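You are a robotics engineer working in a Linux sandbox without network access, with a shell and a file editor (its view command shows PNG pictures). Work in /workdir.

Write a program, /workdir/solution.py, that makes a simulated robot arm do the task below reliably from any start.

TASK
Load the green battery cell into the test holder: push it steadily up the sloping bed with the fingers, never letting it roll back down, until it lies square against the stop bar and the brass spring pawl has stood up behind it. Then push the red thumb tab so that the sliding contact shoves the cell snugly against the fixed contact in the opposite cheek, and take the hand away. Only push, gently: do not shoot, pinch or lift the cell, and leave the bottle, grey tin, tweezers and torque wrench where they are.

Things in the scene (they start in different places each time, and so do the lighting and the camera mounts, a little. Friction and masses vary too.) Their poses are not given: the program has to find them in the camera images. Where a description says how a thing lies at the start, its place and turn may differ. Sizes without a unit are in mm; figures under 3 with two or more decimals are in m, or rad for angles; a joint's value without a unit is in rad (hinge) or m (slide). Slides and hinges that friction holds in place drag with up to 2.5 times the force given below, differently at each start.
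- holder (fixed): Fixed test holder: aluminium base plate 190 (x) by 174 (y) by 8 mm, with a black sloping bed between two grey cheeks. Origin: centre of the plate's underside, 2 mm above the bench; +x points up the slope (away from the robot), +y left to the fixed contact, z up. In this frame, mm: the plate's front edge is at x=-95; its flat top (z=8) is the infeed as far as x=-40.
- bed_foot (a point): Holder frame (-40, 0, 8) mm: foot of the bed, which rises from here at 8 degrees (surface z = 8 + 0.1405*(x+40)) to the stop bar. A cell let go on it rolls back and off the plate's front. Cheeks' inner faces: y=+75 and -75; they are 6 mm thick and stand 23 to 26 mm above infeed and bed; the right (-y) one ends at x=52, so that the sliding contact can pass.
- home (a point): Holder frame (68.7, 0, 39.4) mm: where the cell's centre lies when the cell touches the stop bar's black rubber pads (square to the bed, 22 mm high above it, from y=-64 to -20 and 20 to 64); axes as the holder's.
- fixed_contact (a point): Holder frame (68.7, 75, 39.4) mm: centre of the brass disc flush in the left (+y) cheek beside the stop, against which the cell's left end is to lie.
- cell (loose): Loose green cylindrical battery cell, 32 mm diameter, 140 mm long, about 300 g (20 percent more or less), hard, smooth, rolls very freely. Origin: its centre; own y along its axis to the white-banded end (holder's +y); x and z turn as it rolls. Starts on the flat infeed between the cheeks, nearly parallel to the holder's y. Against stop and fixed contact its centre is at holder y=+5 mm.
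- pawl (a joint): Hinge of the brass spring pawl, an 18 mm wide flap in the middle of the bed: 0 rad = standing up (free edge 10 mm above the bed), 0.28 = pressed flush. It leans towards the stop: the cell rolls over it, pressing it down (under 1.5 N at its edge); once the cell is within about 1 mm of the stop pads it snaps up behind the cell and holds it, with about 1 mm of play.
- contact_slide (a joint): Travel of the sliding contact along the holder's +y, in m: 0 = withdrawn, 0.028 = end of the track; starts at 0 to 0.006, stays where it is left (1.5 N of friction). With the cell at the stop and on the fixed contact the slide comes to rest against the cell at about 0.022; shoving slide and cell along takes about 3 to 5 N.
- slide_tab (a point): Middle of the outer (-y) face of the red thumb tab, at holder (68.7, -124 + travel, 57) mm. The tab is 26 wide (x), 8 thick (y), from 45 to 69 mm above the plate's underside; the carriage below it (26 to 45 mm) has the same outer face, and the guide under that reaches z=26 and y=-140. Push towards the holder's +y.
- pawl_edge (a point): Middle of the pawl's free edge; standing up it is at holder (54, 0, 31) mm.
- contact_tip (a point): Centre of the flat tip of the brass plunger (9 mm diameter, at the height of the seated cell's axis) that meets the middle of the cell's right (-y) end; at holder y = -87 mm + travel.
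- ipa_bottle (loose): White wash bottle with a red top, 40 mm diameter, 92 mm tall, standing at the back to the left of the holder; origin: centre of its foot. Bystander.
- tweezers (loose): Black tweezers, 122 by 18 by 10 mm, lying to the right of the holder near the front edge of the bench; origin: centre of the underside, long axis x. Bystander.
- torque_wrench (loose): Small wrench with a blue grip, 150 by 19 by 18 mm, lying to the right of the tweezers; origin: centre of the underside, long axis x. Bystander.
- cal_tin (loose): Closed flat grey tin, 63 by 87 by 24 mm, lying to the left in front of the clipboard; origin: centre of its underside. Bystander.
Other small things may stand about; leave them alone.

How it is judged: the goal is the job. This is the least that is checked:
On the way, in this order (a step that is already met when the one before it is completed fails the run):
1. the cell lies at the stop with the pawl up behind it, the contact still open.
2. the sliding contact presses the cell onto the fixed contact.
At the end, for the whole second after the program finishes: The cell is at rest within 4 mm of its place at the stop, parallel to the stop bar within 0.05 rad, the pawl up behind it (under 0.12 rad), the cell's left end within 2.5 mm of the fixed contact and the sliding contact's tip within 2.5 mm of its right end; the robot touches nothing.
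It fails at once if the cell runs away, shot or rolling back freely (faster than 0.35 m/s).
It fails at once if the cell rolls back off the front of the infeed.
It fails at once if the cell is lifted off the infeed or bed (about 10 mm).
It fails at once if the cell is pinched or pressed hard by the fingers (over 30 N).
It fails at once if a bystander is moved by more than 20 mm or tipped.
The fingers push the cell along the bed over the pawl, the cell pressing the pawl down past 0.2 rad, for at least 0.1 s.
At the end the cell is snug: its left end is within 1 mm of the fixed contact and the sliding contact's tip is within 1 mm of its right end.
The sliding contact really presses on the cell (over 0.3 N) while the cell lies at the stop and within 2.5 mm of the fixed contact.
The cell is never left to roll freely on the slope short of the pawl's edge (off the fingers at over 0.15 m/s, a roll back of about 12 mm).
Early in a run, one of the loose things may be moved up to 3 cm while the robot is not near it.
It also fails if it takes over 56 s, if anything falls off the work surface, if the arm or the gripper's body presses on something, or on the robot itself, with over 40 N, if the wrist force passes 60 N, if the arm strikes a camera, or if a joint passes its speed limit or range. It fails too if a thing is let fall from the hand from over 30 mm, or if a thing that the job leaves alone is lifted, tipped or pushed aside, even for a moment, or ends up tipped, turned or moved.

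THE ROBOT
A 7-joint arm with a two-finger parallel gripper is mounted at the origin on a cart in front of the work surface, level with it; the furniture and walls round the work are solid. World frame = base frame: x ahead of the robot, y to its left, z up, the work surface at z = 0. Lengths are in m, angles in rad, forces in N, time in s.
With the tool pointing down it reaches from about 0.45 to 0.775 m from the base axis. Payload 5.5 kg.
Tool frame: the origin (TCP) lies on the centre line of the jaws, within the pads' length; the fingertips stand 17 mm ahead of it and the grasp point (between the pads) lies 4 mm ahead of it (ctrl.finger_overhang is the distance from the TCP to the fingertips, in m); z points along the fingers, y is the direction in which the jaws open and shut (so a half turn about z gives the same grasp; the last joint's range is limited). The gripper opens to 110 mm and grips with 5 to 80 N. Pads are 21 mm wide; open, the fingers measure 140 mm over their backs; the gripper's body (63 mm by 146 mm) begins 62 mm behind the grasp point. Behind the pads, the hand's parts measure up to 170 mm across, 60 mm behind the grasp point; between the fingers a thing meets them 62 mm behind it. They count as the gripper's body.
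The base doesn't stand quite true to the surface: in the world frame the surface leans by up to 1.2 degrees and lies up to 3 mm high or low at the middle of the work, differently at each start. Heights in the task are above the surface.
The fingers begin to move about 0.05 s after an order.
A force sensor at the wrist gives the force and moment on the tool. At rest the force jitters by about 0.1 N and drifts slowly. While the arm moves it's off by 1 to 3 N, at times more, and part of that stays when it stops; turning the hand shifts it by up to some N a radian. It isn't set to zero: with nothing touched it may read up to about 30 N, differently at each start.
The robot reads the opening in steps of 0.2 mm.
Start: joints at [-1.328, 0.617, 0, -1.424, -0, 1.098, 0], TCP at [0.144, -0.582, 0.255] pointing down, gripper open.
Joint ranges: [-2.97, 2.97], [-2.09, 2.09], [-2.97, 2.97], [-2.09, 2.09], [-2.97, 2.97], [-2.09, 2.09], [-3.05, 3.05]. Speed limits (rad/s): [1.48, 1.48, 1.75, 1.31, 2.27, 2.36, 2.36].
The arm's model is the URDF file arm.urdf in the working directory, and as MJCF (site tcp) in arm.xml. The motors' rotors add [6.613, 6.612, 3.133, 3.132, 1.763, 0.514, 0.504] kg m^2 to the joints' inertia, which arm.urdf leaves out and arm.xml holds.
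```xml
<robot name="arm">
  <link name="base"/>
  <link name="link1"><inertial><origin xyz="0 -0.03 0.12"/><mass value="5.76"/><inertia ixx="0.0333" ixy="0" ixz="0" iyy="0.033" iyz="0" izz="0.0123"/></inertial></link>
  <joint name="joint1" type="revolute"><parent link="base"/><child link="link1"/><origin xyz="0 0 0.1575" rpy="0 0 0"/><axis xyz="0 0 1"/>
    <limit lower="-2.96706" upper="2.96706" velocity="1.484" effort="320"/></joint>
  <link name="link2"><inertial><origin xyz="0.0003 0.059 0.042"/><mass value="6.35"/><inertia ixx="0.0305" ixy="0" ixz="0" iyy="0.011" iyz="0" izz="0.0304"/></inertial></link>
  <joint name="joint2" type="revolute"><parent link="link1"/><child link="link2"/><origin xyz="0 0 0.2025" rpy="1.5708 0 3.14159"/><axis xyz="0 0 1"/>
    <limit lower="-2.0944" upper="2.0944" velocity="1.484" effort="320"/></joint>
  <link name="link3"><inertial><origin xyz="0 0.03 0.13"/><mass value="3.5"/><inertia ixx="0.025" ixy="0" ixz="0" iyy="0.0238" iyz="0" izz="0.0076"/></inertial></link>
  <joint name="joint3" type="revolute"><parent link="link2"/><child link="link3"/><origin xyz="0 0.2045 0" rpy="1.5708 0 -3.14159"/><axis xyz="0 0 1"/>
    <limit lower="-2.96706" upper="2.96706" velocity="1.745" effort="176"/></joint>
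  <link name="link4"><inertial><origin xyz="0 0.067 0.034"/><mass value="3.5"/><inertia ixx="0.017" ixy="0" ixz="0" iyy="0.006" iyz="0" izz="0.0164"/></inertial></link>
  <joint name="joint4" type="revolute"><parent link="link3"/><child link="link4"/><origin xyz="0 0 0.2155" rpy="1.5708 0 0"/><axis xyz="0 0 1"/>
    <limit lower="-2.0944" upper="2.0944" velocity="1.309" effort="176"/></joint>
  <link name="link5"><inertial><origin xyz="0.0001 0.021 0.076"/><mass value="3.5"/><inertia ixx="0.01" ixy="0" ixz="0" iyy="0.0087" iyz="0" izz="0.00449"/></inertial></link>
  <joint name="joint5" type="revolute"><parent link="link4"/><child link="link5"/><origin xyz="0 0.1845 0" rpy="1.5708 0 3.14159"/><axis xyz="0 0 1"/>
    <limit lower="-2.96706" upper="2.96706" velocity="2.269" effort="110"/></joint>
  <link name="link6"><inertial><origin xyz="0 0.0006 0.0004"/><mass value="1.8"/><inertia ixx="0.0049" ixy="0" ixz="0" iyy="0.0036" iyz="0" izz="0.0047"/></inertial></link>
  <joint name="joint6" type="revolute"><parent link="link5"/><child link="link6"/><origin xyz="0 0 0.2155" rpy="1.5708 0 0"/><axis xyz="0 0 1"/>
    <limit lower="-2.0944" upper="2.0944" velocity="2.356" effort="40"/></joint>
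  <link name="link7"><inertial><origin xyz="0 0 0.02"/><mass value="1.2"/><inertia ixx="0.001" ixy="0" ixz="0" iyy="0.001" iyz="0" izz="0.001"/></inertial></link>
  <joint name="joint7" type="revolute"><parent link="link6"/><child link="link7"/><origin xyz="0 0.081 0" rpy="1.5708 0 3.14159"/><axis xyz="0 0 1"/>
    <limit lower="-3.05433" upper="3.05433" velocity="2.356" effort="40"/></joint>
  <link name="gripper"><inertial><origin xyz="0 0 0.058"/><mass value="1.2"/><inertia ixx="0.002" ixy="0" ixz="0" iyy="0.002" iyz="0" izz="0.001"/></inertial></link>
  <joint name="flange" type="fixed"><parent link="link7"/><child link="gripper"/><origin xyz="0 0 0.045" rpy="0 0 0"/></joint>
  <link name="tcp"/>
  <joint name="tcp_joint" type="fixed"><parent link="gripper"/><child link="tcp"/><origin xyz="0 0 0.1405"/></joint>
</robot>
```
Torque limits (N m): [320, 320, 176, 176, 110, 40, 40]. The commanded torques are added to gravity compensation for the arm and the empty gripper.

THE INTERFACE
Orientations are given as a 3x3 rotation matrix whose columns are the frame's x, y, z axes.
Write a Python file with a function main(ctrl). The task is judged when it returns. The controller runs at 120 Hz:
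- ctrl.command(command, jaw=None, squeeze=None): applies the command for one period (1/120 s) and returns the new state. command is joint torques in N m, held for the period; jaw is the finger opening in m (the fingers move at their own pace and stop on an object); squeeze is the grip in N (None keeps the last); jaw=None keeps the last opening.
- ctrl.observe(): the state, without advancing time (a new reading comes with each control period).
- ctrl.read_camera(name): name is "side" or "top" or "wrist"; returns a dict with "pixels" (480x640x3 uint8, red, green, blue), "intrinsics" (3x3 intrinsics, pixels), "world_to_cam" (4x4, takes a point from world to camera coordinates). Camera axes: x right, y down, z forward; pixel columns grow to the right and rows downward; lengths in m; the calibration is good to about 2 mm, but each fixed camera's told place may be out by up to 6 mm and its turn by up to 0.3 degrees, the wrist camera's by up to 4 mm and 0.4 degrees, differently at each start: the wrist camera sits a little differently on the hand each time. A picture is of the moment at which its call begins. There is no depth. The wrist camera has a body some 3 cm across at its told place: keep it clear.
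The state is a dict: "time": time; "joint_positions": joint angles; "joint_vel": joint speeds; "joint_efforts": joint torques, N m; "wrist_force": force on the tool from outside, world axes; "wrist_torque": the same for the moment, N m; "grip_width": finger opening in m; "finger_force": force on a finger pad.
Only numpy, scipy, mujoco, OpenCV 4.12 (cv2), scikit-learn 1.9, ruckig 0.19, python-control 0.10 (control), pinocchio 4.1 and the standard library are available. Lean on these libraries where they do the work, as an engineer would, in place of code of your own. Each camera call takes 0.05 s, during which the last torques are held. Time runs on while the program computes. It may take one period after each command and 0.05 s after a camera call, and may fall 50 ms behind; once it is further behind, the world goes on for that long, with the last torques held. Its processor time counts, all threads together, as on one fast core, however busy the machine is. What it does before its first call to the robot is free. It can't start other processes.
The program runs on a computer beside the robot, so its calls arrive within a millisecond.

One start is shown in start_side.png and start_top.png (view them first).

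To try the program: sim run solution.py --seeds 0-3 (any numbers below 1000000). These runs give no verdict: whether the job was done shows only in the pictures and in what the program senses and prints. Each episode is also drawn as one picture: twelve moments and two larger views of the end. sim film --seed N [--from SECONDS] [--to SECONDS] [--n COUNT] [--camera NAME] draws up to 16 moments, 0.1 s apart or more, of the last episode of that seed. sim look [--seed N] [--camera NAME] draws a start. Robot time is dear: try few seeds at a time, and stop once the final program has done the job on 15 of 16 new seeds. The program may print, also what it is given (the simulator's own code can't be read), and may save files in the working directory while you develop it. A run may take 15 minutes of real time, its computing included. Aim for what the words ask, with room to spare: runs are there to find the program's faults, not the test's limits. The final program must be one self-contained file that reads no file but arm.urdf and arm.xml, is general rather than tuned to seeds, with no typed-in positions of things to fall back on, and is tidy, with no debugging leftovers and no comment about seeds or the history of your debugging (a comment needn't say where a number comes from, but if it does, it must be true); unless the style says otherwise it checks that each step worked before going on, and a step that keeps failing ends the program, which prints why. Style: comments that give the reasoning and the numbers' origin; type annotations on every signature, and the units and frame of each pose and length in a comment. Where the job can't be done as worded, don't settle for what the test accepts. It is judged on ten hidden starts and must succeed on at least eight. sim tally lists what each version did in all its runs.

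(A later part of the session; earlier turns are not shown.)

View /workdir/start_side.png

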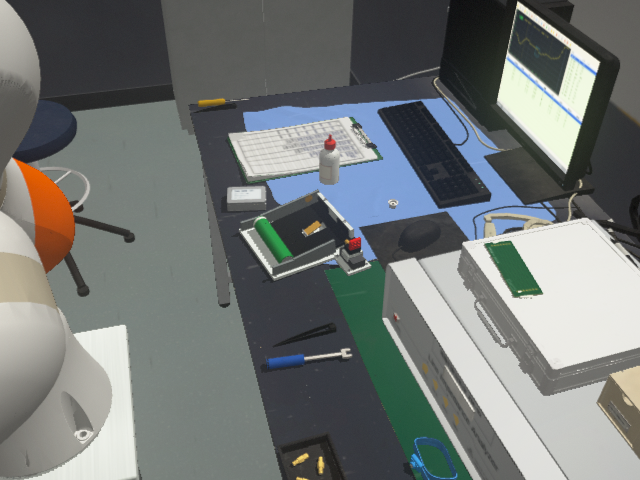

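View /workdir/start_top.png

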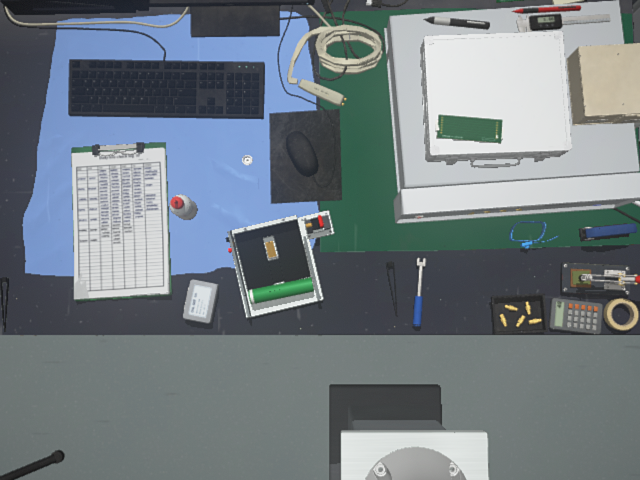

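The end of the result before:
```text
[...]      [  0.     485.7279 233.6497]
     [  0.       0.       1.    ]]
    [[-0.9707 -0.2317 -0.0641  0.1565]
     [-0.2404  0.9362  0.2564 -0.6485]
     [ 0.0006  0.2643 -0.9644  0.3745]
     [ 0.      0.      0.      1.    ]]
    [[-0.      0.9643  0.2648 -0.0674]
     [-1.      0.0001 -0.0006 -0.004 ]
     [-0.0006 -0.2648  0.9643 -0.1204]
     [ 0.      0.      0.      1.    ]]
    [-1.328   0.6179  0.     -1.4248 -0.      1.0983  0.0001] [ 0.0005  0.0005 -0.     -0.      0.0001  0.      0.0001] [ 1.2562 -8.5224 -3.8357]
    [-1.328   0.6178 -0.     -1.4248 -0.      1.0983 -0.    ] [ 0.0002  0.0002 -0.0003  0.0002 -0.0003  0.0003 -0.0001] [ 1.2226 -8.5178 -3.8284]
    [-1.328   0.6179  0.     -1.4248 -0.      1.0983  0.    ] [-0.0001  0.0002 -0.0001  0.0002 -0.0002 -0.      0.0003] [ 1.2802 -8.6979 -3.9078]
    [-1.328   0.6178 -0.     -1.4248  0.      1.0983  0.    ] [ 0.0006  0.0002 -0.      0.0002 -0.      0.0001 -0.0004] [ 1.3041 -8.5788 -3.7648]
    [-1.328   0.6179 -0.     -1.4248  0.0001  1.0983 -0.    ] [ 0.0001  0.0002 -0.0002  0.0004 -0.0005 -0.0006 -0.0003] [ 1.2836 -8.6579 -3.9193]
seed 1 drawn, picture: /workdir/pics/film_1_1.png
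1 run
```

```bash
cd /workdir; python3 -c "
import cv2,pickle,numpy as np
o=pickle.load(open('dev/p0.pkl','rb'))
cv2.imwrite('m.png',cv2.resize(np.hstack([o['top']['pixels'],o['side']['pixels']])[...,::-1],None,fx=1.5,fy=1.5))
"
```

View /workdir/m.png

View /workdir/pics/film_1_1.png

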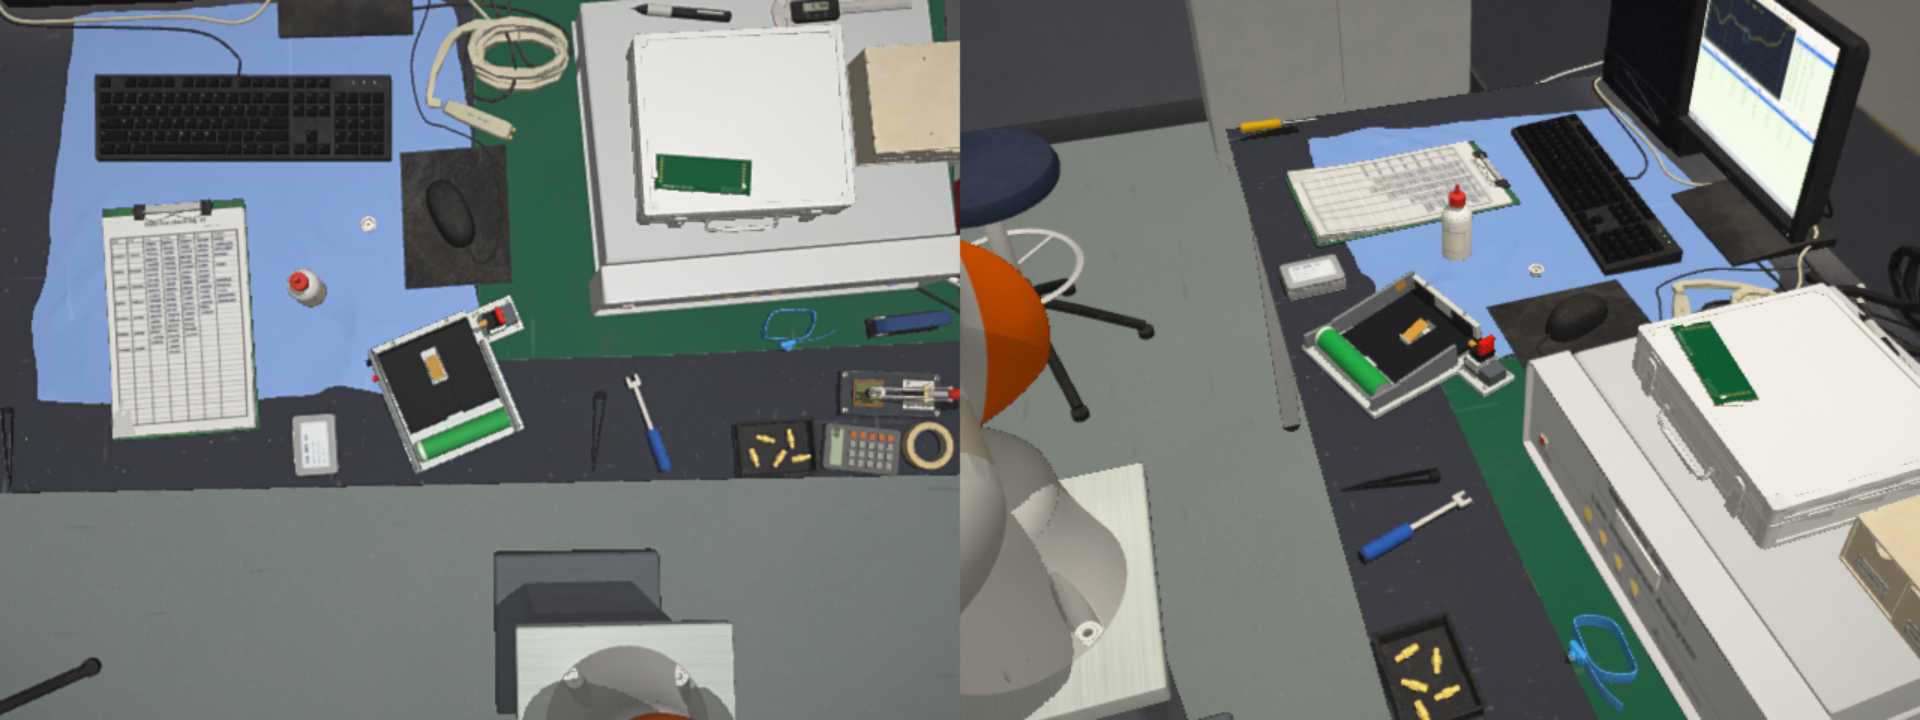

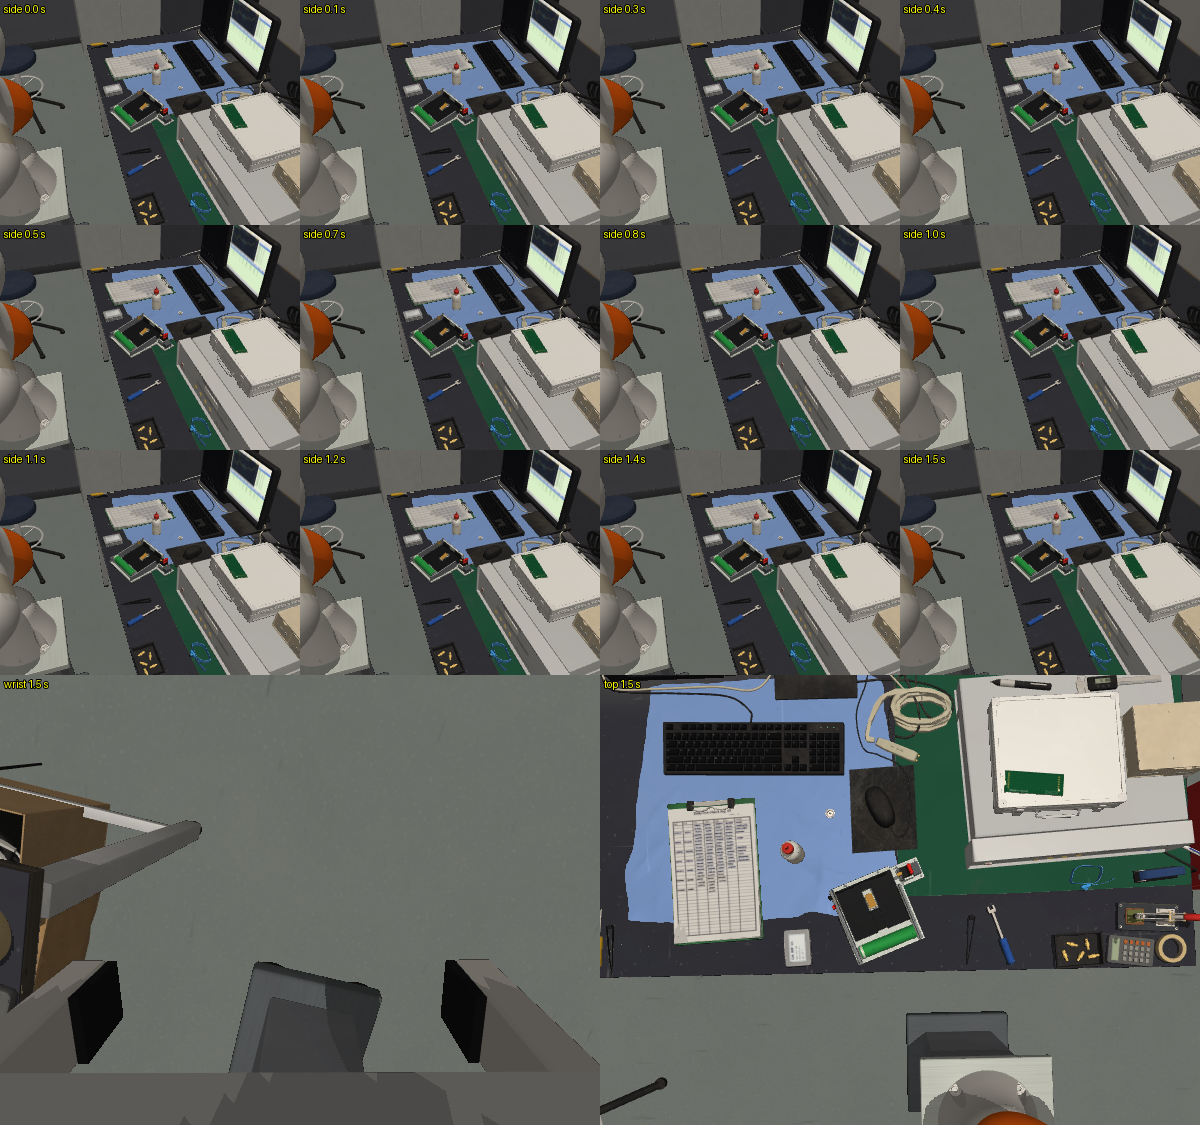

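```bash
cd /workdir; cat > dev/t1.py <<'E'
import cv2,pickle,numpy as np
np.set_printoptions(precision=3,suppress=True)
o=pickle.load(open('dev/p0.pkl','rb'))
def tri(a,b):
    P=[o[n]['intrinsics']@o[n]['world_to_cam'][:3] for n in('top','side')]
    X=cv2.triangulatePoints(P[0],P[1],np.array(a,float)/1.5,(np.array(b,float)-[960,0])/1.5);return (X[:3]/X[3]).ravel()
print('box',tri((600,305),(1528,362)),'case',tri((645,212),(1640,325)),'card',tri((868,150),(1857,515)),'tab',tri((499,316),(1486,342)),'pawl',tri((434,365),(1416,330)))
for f in ['start_top.png']+[f'pics/look_{i}.png' for i in range(1,7)]:
    im=cv2.imread(f);h=cv2.cvtColor(im,cv2.COLOR_BGR2HSV)
    print(f)
    for n,m in dict(g=cv2.inRange(h,(55,110,70),(75,255,255)),b=cv2.inRange(h,(12,90,90),(28,255,255)),r=cv2.inRange(h,(0,140,90),(6,255,255))|cv2.inRange(h,(172,140,90),(180,255,255))).items():
        k,l,s,c=cv2.connectedComponentsWithStats(m)
        for i in range(1,k):
            if s[i,4]>25 and c[i,0]<520: print(' ',n,s[i,4],c[i].round(),np.median(h[l==i],0))
    print('mat',h[180,360])
E
python3 dev/t1.py
```

```text
box [0.61  0.047 0.135] case [ 0.721 -0.005  0.204] card [ 0.799 -0.3    0.194] tab [0.606 0.182 0.052] pawl [0.537 0.279 0.012]
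start_top.png
  g 807 [283. 290.] [ 68. 145. 146.]
  b 114 [270. 249.] [ 19. 131. 165.]
  b 54 [511. 307.] [ 21. 119. 198.]
  b 55 [503. 320.] [ 21. 120. 211.]
  r 59 [176. 201.] [178. 149. 204.]
  r 42 [320. 221.] [  0.  190.  211.5]
mat [ 76 117  94]
pics/look_1.png
  g 51 [374.   5.] [ 75. 135.  89.]
  g 36 [345.  73.] [ 75. 130.  92.]
  g 30 [373.  85.] [ 75. 131.  93.]
  g 32 [350. 100.] [ 75.  122.5  93. ]
  g 1190 [469. 116.] [ 73. 169.  92.]
  g 77 [ 78. 141.] [ 66. 116. 106.]
  g 29 [382. 175.] [ 75. 133.  94.]
  g 31 [344. 183.] [ 75. 133.  94.]
  g 43 [358. 217.] [ 75. 132.  94.]
  g 160 [411. 226.] [ 75. 118.  95.]
  g 29 [513. 229.] [ 75. 136.  91.]
  g 29 [338. 236.] [ 75. 133.  94.]
  g 26 [391. 234.] [ 75. 125.  95.]
  g 767 [310. 288.] [ 67. 168. 153.]
  b 26 [322. 215.] [ 18.  158.5 190.5]
  b 120 [289. 244.] [ 18. 158. 196.]
  b 51 [510. 292.] [ 21. 125. 191.]
  b 58 [502. 304.] [ 21. 124. 199.]
  b 57 [520. 305.] [ 21. 125. 201.]
  r 114 [199. 187.] [  2. 186. 195.]
  r 45 [333. 210.] [  1. 209. 214.]
mat [ 76 136  94]
pics/look_2.png
  g 1165 [469. 120.] [ 74. 170.  92.]
  g 75 [ 88. 150.] [ 67. 119. 119.]
  g 747 [289. 273.] [ 68. 162. 152.]
  g 77 [120. 296.] [ 68. 117. 109.]
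  b 125 [287. 229.] [ 20. 153. 226.]
  b 260 [  4. 307.] [ 22.  185.  169.5]
  b 49 [513. 294.] [ 21. 118. 210.]
  b 56 [506. 306.] [ 21.  117.  217.5]
  r 48 [340. 213.] [  1.  186.5 180.5]
  r 103 [191. 216.] [  2. 183. 193.]
mat [ 77 136 101]
pics/look_3.png
  g 1135 [474. 122.] [ 75. 166.  92.]
  g 69 [ 91. 146.] [ 68. 116. 109.]
  g 756 [316. 289.] [ 68. 167. 168.]
  b 105 [303. 240.] [ 20. 150. 195.]
  b 266 [  6. 302.] [ 22. 183. 171.]
  b 49 [516. 297.] [ 21. 114. 212.]
  b 53 [508. 309.] [ 21. 117. 194.]
  r 110 [186. 189.] [  2. 181. 194.]
  r 43 [350. 214.] [  1. 204. 201.]
mat [ 78 133  96]
pics/look_4.png
  g 79 [505.   1.] [ 75. 146.  80.]
  g 1223 [468. 133.] [ 74. 176. 104.]
  g 35 [147. 156.] [ 68. 114. 121.]
  g 79 [ 79. 162.] [ 67. 121. 124.]
  g 782 [286. 307.] [ 68. 168. 173.]
  g 45 [120. 310.] [ 68. 118. 134.]
  b 112 [283. 261.] [ 21.  155.5 225. ]
  b 39 [512. 309.] [ 24. 107. 177.]
  b 40 [504. 321.] [ 25.  109.5 186. ]
  r 110 [172. 189.] [  2. 185. 221.]
  r 45 [336. 245.] [  1. 203. 213.]
mat [ 79 140  91]
pics/look_5.png
  g 1156 [469. 127.] [ 74. 175. 103.]
  g 28 [155. 148.] [ 67.  111.  119.5]
  g 71 [ 89. 153.] [ 67. 120. 123.]
  g 736 [310. 279.] [ 68.  169.  181.5]
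  b 27 [342. 211.] [ 21. 147. 214.]
  b 112 [304. 229.] [ 23. 150. 232.]
  b 248 [  3. 307.] [ 22. 185. 174.]
  b 38 [511. 301.] [ 24.  110.5 181.5]
  b 45 [503. 313.] [ 24. 111. 180.]
  r 42 [354. 208.] [  1. 206. 224.]
  r 106 [199. 222.] [  2. 187. 220.]
mat [ 78 139  92]
pics/look_6.png
  g 255 [470. 122.] [ 73. 111. 116.]
  g 30 [501. 126.] [ 74.  117.5 106. ]
  g 75 [ 90. 138.] [ 69. 118. 125.]
  g 779 [298. 289.] [ 69. 154. 177.]
  b 105 [293. 249.] [ 20. 138. 209.]
  b 142 [  2. 288.] [ 22.  186.  163.5]
  b 36 [508. 302.] [ 23.  101.5 180. ]
  b 40 [500. 314.] [ 23.  106.5 199. ]
  b 43 [517. 315.] [ 24. 106. 205.]
  r 93 [180. 193.] [  0. 158. 219.]
  r 39 [344. 229.] [  0. 188. 224.]
mat [ 78 114  94]
```

```bash
cd /workdir; cat > dev/base.py <<'E'
from __future__ import annotations
import itertools, pickle
from typing import Any, Callable
import cv2, mujoco, numpy as np
from ruckig import InputParameter, Ruckig, Trajectory
from scipy.spatial.transform import Rotation
DT=1/120
Array=np.ndarray
class TaskError(Exception): pass
def pose(p,R=np.eye(3)):
    T=np.eye(4);T[:3,:3]=R;T[:3,3]=p;return T
def apply(T,p): return np.asarray(p)@T[:3,:3].T+T[:3,3]
def rot(a,x): return Rotation.from_euler(a,x).as_matrix()
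DOWN=np.diag([-1.,1,-1])
class Arm:
    def __init__(s,ctrl):
        s.model=mujoco.MjModel.from_xml_path('arm.xml'); s.model.opt.gravity[:]=0
        s.data=mujoco.MjData(s.model); s.ctrl=ctrl; s.state=ctrl.observe()
        s.q=s.state['joint_positions'].copy(); s.v=np.zeros(7); s.integral=np.zeros(7); s.jaw=None; s.log=[]
    def fk(s,q):
        s.data.qpos[:]=q; mujoco.mj_kinematics(s.model,s.data)
        return pose(s.data.site_xpos[0],s.data.site_xmat[0].reshape(3,3))
    def ik(s,T,q):
        q=q.copy();J=np.zeros((6,7));free=[0,1,3,4,5,6]
        for _ in range(60):
            N=s.fk(q);e=np.r_[T[:3,3]-N[:3,3],cv2.Rodrigues(T[:3,:3]@N[:3,:3].T)[0].ravel()]
            if np.abs(e).max()<2e-5: break
            mujoco.mj_comPos(s.model,s.data);mujoco.mj_jacSite(s.model,s.data,J[:3],J[3:],0)
            dq=np.linalg.solve(J[:,free],e);q[free]+=dq*min(1,.3/np.abs(dq).max())
        return q
    def tick(s,q,v,a):
        W=25.
        s.q=q;qm,vm=s.state['joint_positions'],s.state['joint_vel']
        s.data.qpos[:]=qm;s.data.qvel[:]=vm;mujoco.mj_forward(s.model,s.data)
        s.integral+=(q-qm)*DT
        acc=a+W*W*(q-qm)+1.8*W*(v-vm)+W*W*5*s.integral
        tau=np.zeros(7);mujoco.mj_mulM(s.model,s.data,tau,acc);tau+=s.data.qfrc_bias
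        s.state=s.ctrl.command(tau,jaw=s.jaw)
        s.log.append(np.r_[s.state['time'],q,qm,tau,s.fk(q)[:3,3],s.fk(qm)[:3,3],s.state['wrist_force'],vm])
    def hold(s,t):
        for _ in range(max(1,round(t/DT))): s.tick(s.q,np.zeros(7),np.zeros(7))
    def joint_move(s,q):
        i=InputParameter(7);i.current_position=s.q;i.target_position=q
        i.max_velocity=np.array([1.48,1.48,1.75,1.31,2.27,2.36,2.36])*.6;i.max_acceleration=[2.]*7;i.max_jerk=[10.]*7
        tr=Trajectory(7);Ruckig(7).calculate(i,tr)
        for t in np.arange(0,tr.duration+DT,DT): s.tick(*map(np.array,tr.at_time(min(t,tr.duration))))
    def look(s,n):
        c=s.ctrl.read_camera(n);s.state=s.ctrl.observe();c['tcp']=s.fk(s.state['joint_positions']);s.hold(DT);return c
def blobs(mask,least):
    k,l,st,c=cv2.connectedComponentsWithStats(mask)
    return [np.argwhere(l==i)[:,::-1].astype(float) for i in range(1,k) if st[i,4]>=least]
def on_plane(c,px,z):
    T=np.linalg.inv(c['world_to_cam']);d=np.c_[px,np.ones(len(px))]@np.linalg.inv(c['intrinsics']).T@T[:3,:3].T
    return T[:3,3]+d*((z-T[2,3])/d[:,2])[:,None]
def coarse(c):
    h=cv2.cvtColor(c['pixels'],cv2.COLOR_RGB2HSV)
    g=cv2.inRange(h,(55,90,70),(72,255,255));b=cv2.inRange(h,(12,90,90),(28,255,255));r=cv2.inRange(h,(0,120,90),(6,255,255))|cv2.inRange(h,(172,120,90),(180,255,255))
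    G=[on_plane(c,p,.03).mean(0)[:2] for p in blobs(g,400)];B=[on_plane(c,p,.029).mean(0)[:2] for p in blobs(b,50)];R=[on_plane(c,p,.068).mean(0)[:2] for p in blobs(r,15)]
    best=None
    for g,b,r in itertools.product(G,B,R):
        m=np.array([.0687,-.117])-[.037,0];d=r-b;yaw=np.arctan2(d[1],d[0])-np.arctan2(m[1],m[0]);Rz=rot('z',yaw)
        o=b-Rz[:2,:2]@[.037,0];cell=(g-o)@Rz[:2,:2]
        e=np.hypot(np.linalg.norm(d)-np.linalg.norm(m),np.linalg.norm(cell-[-.065,0])/2)
        if best is None or e<best[0]: best=e,pose([*o,.002],Rz),cell,yaw
    print(best[0],best[1][:3,3],best[2:]);return best[1]
E
cat dev/base.py > dev/p1.py; cat >> dev/p1.py <<'E'
def main(ctrl):
    np.set_printoptions(precision=4,suppress=True)
    a=Arm(ctrl);a.hold(.1);V=[a.look('top'),a.look('side')];H=coarse(V[0])
    for k,(p,yaw,jaw) in enumerate([((-.05,0,.22),0,.11),((-.08,0,.13),0,.07),((0,-.06,.16),np.pi/2,0.)]):
        q=a.q.copy()
        if k==0:q[0]=.4
        a.jaw=jaw
        q=a.ik(H@pose(p,rot('z',yaw)@DOWN),q);print(q);a.joint_move(q);a.hold(.3);V+=[a.look('wrist'),a.look('side')];print(a.state['time'],a.state['wrist_force'],a.state['grip_width'])
    pickle.dump((H,V,np.array(a.log)),open('dev/p1_%d.pkl'%(H[0,3]*1e4),'wb'))
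E
sim run dev/p1.py --seeds 1-2; ls dev
```

```text
seed 1: ran (8.53 s)
  peaks (forces smoothed over 0.04 s; joint_speed as a share of its limit): {'wrist_N': 2.81, 'joint_speed': 0.6}
  printed:
    0.004750453953057445 [0.4951 0.2657 0.002 ] (array([-0.0694, -0.0064]), np.float64(0.3658215516165628))
    [ 0.5049  0.4828  0.     -1.7425 -0.      0.9163  0.139 ]
    3.35 [ 0.7825 -7.7975 -3.9847] 0.109908
    [ 0.5135  0.585   0.     -1.8792 -0.      0.6775  0.1477]
    4.7 [ 1.2846 -7.4324 -3.8468] 0.070077
    [ 0.3856  0.658   0.     -1.633  -0.      0.8506 -1.5511]
    7.2333 [ 0.8014 -7.6122 -3.6349] 0.000426
seed 2: ran (8.56 s)
  peaks (forces smoothed over 0.04 s; joint_speed as a share of its limit): {'wrist_N': 2.9, 'joint_speed': 0.6}
  printed:
    0.002846446554634653 [0.5461 0.2905 0.002 ] (array([-0.063, -0.005]), np.float64(-0.03234386416316326))
    [ 0.5321  0.6065  0.     -1.5365 -0.      0.9986  0.5645]
    3.3833 [ -0.0078  -3.5121 -13.0074] 0.109908
    [ 0.5613  0.695   0.     -1.6655 -0.      0.781   0.5937]
    4.7 [ -0.2367  -3.0939 -12.1641] 0.070077
    [ 0.4007  0.7192  0.     -1.5187 -0.      0.9037 -1.1377]
    7.2583 [ -1.0242  -3.1803 -12.9019] 0.000426
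seed 1 drawn, picture: /workdir/pics/film_3_1.png
seed 2 drawn, picture: /workdir/pics/film_3_2.png
2 run
base.py
p0.pkl
p0.py
p1.py
p1_4951.pkl
p1_5460.pkl
t1.py
```

```bash
cd /workdir; python3 -c "
import cv2,pickle,numpy as np
np.set_printoptions(precision=4,suppress=True,linewidth=200)
r=[]
for f in ('4951','5460'):
    H,V,L=pickle.load(open(f'dev/p1_{f}.pkl','rb'))
    r.append(np.hstack([V[i]['pixels'] for i in (2,4,6)]))
    print(np.c_[L[::25,0],(L[::25,25:28]-L[::25,22:25])*1e3,L[::25,28:31],L[::25,25:28]])
    print(np.linalg.inv(V[2]['tcp'])@np.linalg.inv(V[2]['world_to_cam']))
    print(np.linalg.inv(V[6]['tcp'])@np.linalg.inv(V[6]['world_to_cam']))
cv2.imwrite('m.png',np.vstack(r)[...,::-1])
cv2.imwrite('z.png',cv2.resize(np.hstack([V[i]['pixels'][0:300,180:420] for i in (3,5,7)])[...,::-1],None,fx=2.6,fy=2.6,interpolation=cv2.INTER_CUBIC))
"
```

View /workdir/m.png

View /workdir/z.png

```text
[[ 0.0083  0.      0.      0.      1.368  -8.6683 -3.9274  0.1442 -0.5821  0.254 ]
 [ 0.3167 -0.01   -0.0126 -0.015   0.0264 -9.1642 -3.2611  0.1449 -0.5819  0.2543]
 [ 0.525  -0.      0.0046 -0.0197 -1.3175 -8.373  -3.3313  0.1678 -0.5702  0.2526]
 [ 0.7333  0.0236 -0.0057 -0.0001 -0.4544 -9.313  -6.1006  0.2355 -0.5381  0.2497]
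 [ 0.9417 -0.0328 -0.0255 -0.0114  1.6705 -8.2495 -4.0721  0.3244 -0.4812  0.2468]
 [ 1.15   -0.0327 -0.0407 -0.0005  0.9811 -9.7739 -5.5864  0.4023 -0.4082  0.2439]
 [ 1.3583 -0.0092  0.0175 -0.0145  3.165  -8.5182 -3.0594  0.4645 -0.323   0.241 ]
 [ 1.5667  0.0081 -0.0016  0.026   2.3015 -7.705  -4.4551  0.5093 -0.229   0.2381]
 [ 1.775   0.0081  0.0216 -0.0053  1.5848 -7.4934 -3.9091  0.5354 -0.1296  0.2352]
 [ 1.9833 -0.0016  0.0039 -0.0176  2.0413 -7.8215 -3.3776  0.5425 -0.0285  0.2323]
 [ 2.1917  0.0116 -0.0424  0.0078  4.0729 -5.6813 -4.7281  0.5308  0.0707  0.2295]
 [ 2.4    -0.0201  0.0446  0.0003  2.2349 -6.7266 -2.4813  0.5016  0.1636  0.2266]
 [ 2.6083 -0.0059 -0.0313 -0.0134  0.3741 -4.873  -2.806   0.4677  0.2265  0.2238]
 [ 2.8167 -0.0182  0.003  -0.0053 -0.1931 -6.913  -4.0083  0.4493  0.2468  0.2216]
 [ 3.025  -0.0354  0.044   0.0069  1.4162 -7.9468 -3.7578  0.4484  0.2479  0.222 ]
 [ 3.2333 -0.0122  0.0292 -0.0001  1.4059 -7.554  -3.8867  0.4484  0.2478  0.222 ]
 [ 3.5417  0.0028 -0.016  -0.0113  1.045  -7.4956 -3.3195  0.4447  0.2466  0.2139]
 [ 3.75   -0.0037 -0.0316  0.0494  2.4473 -7.3292 -4.0099  0.4372  0.2436  0.185 ]
 [ 3.9583 -0.0172 -0.0221  0.0113  1.2381 -7.2663 -5.0475  0.4335  0.2428  0.1564]
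 [ 4.1667  0.0136 -0.0133 -0.0186  0.3424 -7.8812 -5.6978  0.4217  0.2373  0.1337]
 [ 4.375   0.0254 -0.0004 -0.0081  1.3888 -7.4501 -3.9048  0.4204  0.2371  0.132 ]
 [ 4.5833  0.0213 -0.0032 -0.0027  1.3843 -7.5278 -3.9194  0.4204  0.2371  0.132 ]
 [ 4.8917 -0.0081 -0.0427 -0.0463  1.0666 -7.8098 -4.0961  0.4239  0.2352  0.1321]
 [ 5.1    -0.0075 -0.0089 -0.0105  1.6515 -6.9564 -3.7321  0.4348  0.2336  0.1353]
 [ 5.3083 -0.0085  0.0153 -0.0082  0.9934 -7.2856 -3.8444  0.4458  0.2318  0.1386]
 [ 5.5167 -0.0069 -0.0076 -0.0006  1.2586 -7.2227 -3.1061  0.4567  0.2295  0.142 ]
 [ 5.725  -0.0031 -0.0163  0.0029  0.9385 -7.0069 -4.1334  0.4676  0.227   0.1455]
 [ 5.9333  0.0223  0.0047  0.0011  0.9368 -7.4707 -4.1158  0.4783  0.2242  0.1491]
 [ 6.1417  0.0068  0.0065  0.0064  0.9192 -6.9192 -3.7157  0.4889  0.221   0.1528]
 [ 6.35   -0.0188 -0.0047  0.0101  0.0506 -7.7597 -4.2897  0.4994  0.2176  0.1566]
 [ 6.5583 -0.0065 -0.0095 -0.003   0.7063 -6.8718 -3.9279  0.5098  0.2138  0.1604]
 [ 6.7667 -0.0243 -0.0303 -0.0437  0.8489 -8.2645 -4.0867  0.5165  0.2097  0.162 ]
 [ 6.975   0.0137 -0.0428  0.0053  0.5374 -7.6194 -3.8161  0.5166  0.2096  0.162 ]]
[[-0.0001  0.9643  0.265  -0.0674]
 [-1.      0.     -0.0006 -0.004 ]
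 [-0.0006 -0.265   0.9643 -0.1204]
 [ 0.      0.      0.      1.    ]]
[[-0.0001  0.9643  0.2649 -0.0674]
 [-1.      0.0001 -0.0007 -0.004 ]
 [-0.0007 -0.2649  0.9643 -0.1204]
 [ 0.      0.      0.      1.    ]]
[[  0.0083   0.       0.       0.      -0.2813  -3.125  -12.9435   0.1442  -0.5821   0.254 ]
 [  0.3167  -0.0357  -0.0151   0.0116  -1.8237  -3.6932 -13.0246   0.1449  -0.5818   0.2538]
 [  0.525   -0.0146   0.0007  -0.0082  -2.8651  -4.6753 -12.998    0.1687  -0.5735   0.2511]
 [  0.7333   0.0207  -0.0121   0.0059  -1.559   -5.5985 -13.0378   0.2389  -0.546    0.2485]
 [  0.9417  -0.0466  -0.0371   0.0002  -0.613   -4.2443 -12.0967   0.3321  -0.4926   0.2459]
 [  1.15    -0.0357  -0.0077  -0.0193   0.17    -4.9373 -11.4133   0.4158  -0.4217   0.2433]
 [  1.3583   0.0005  -0.0104  -0.0042  -0.0349  -4.5395 -14.9463   0.4847  -0.337    0.2407]
 [  1.5667  -0.0215  -0.0184  -0.0077  -0.0421  -2.8815 -12.8123   0.5367  -0.2413   0.2381]
 [  1.775   -0.0021   0.0089  -0.0046   0.7661  -3.8752 -13.183    0.57    -0.138    0.2355]
 [  1.9833  -0.0082  -0.006   -0.0121  -0.3996  -2.4237 -13.5793   0.5837  -0.0307   0.233 ]
 [  2.1917   0.0121   0.046    0.0063   0.5956  -1.6554 -12.7594   0.5774   0.077    0.2304]
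 [  2.4     -0.0146   0.011   -0.0353  -1.1688  -1.0318 -12.531    0.5516   0.1808   0.2279]
 [  2.6083   0.0249  -0.0276   0.002   -1.5029  -0.0406 -13.2251   0.5175   0.2587   0.2254]
 [  2.8167  -0.0093  -0.0237  -0.0224  -1.9771  -1.9501 -13.3329   0.4983   0.2898   0.2228]
 [  3.025   -0.0131   0.0035  -0.0313  -0.3291  -3.1465 -13.5406   0.4961   0.2921   0.222 ]
 [  3.2333  -0.0174   0.0621   0.0015  -0.4097  -3.2027 -13.2098   0.4961   0.2922   0.222 ]
 [  3.5417   0.0014   0.0658   0.0525   1.2558  -2.2829 -10.4707   0.4934   0.2928   0.217 ]
 [  3.75    -0.0132  -0.034    0.0154  -0.962   -3.0155 -12.1832   0.4844   0.2926   0.1884]
 [  3.9583  -0.0061   0.0216   0.0353   0.2954  -2.6468 -12.8715   0.4798   0.2951   0.1586]
 [  4.1667   0.0091   0.0195  -0.0267  -2.4991  -3.4002 -15.1093   0.4678   0.2928   0.134 ]
 [  4.375    0.0211   0.0209  -0.0035  -0.1547  -2.8749 -12.5505   0.4661   0.2931   0.132 ]
 [  4.5833  -0.0143   0.0221  -0.005   -0.0642  -2.789  -12.248    0.4661   0.2931   0.132 ]
 [  4.8917   0.0373  -0.0112   0.006   -0.1269  -3.6134 -12.7629   0.4699   0.2905   0.1331]
 [  5.1     -0.0119   0.017   -0.0175   0.0943  -3.7104 -13.7821   0.4787   0.2847   0.1362]
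 [  5.3083   0.016    0.0106   0.0211  -0.5166  -2.6587 -13.9651   0.4875   0.2787   0.1394]
 [  5.5167   0.0142   0.0016   0.0108  -1.5354  -2.9028 -12.4249   0.4961   0.2724   0.1425]
 [  5.725    0.0203   0.0231   0.034    0.1002  -3.2455 -12.2515   0.5046   0.2659   0.1458]
 [  5.9333  -0.0004  -0.0118  -0.0002  -1.099   -4.2493 -13.6299   0.5129   0.2592   0.149 ]
 [  6.1417  -0.0106   0.0287   0.0016  -0.8136  -3.0358 -13.1902   0.5211   0.2522   0.1524]
 [  6.35     0.0117  -0.0085   0.0011  -0.9706  -2.1075 -12.9356   0.5292   0.245    0.1557]
 [  6.5583   0.0107   0.0089   0.0223  -0.1891  -3.4406 -13.3217   0.5372   0.2376   0.1592]
 [  6.7667   0.0278   0.0002   0.0243   0.7525  -3.6059 -12.701    0.5439   0.2308   0.1621]
 [  6.975   -0.011    0.0154   0.0023  -0.39    -3.2233 -12.9278   0.5441   0.2305   0.162 ]]
[[-0.      0.9643  0.2648 -0.0674]
 [-1.      0.0001 -0.0006 -0.004 ]
 [-0.0006 -0.2648  0.9643 -0.1204]
 [ 0.      0.      0.      1.    ]]
[[-0.0001  0.9643  0.2649 -0.0674]
 [-1.      0.     -0.0007 -0.004 ]
 [-0.0006 -0.2649  0.9643 -0.1204]
 [ 0.      0.      0.      1.    ]]
```

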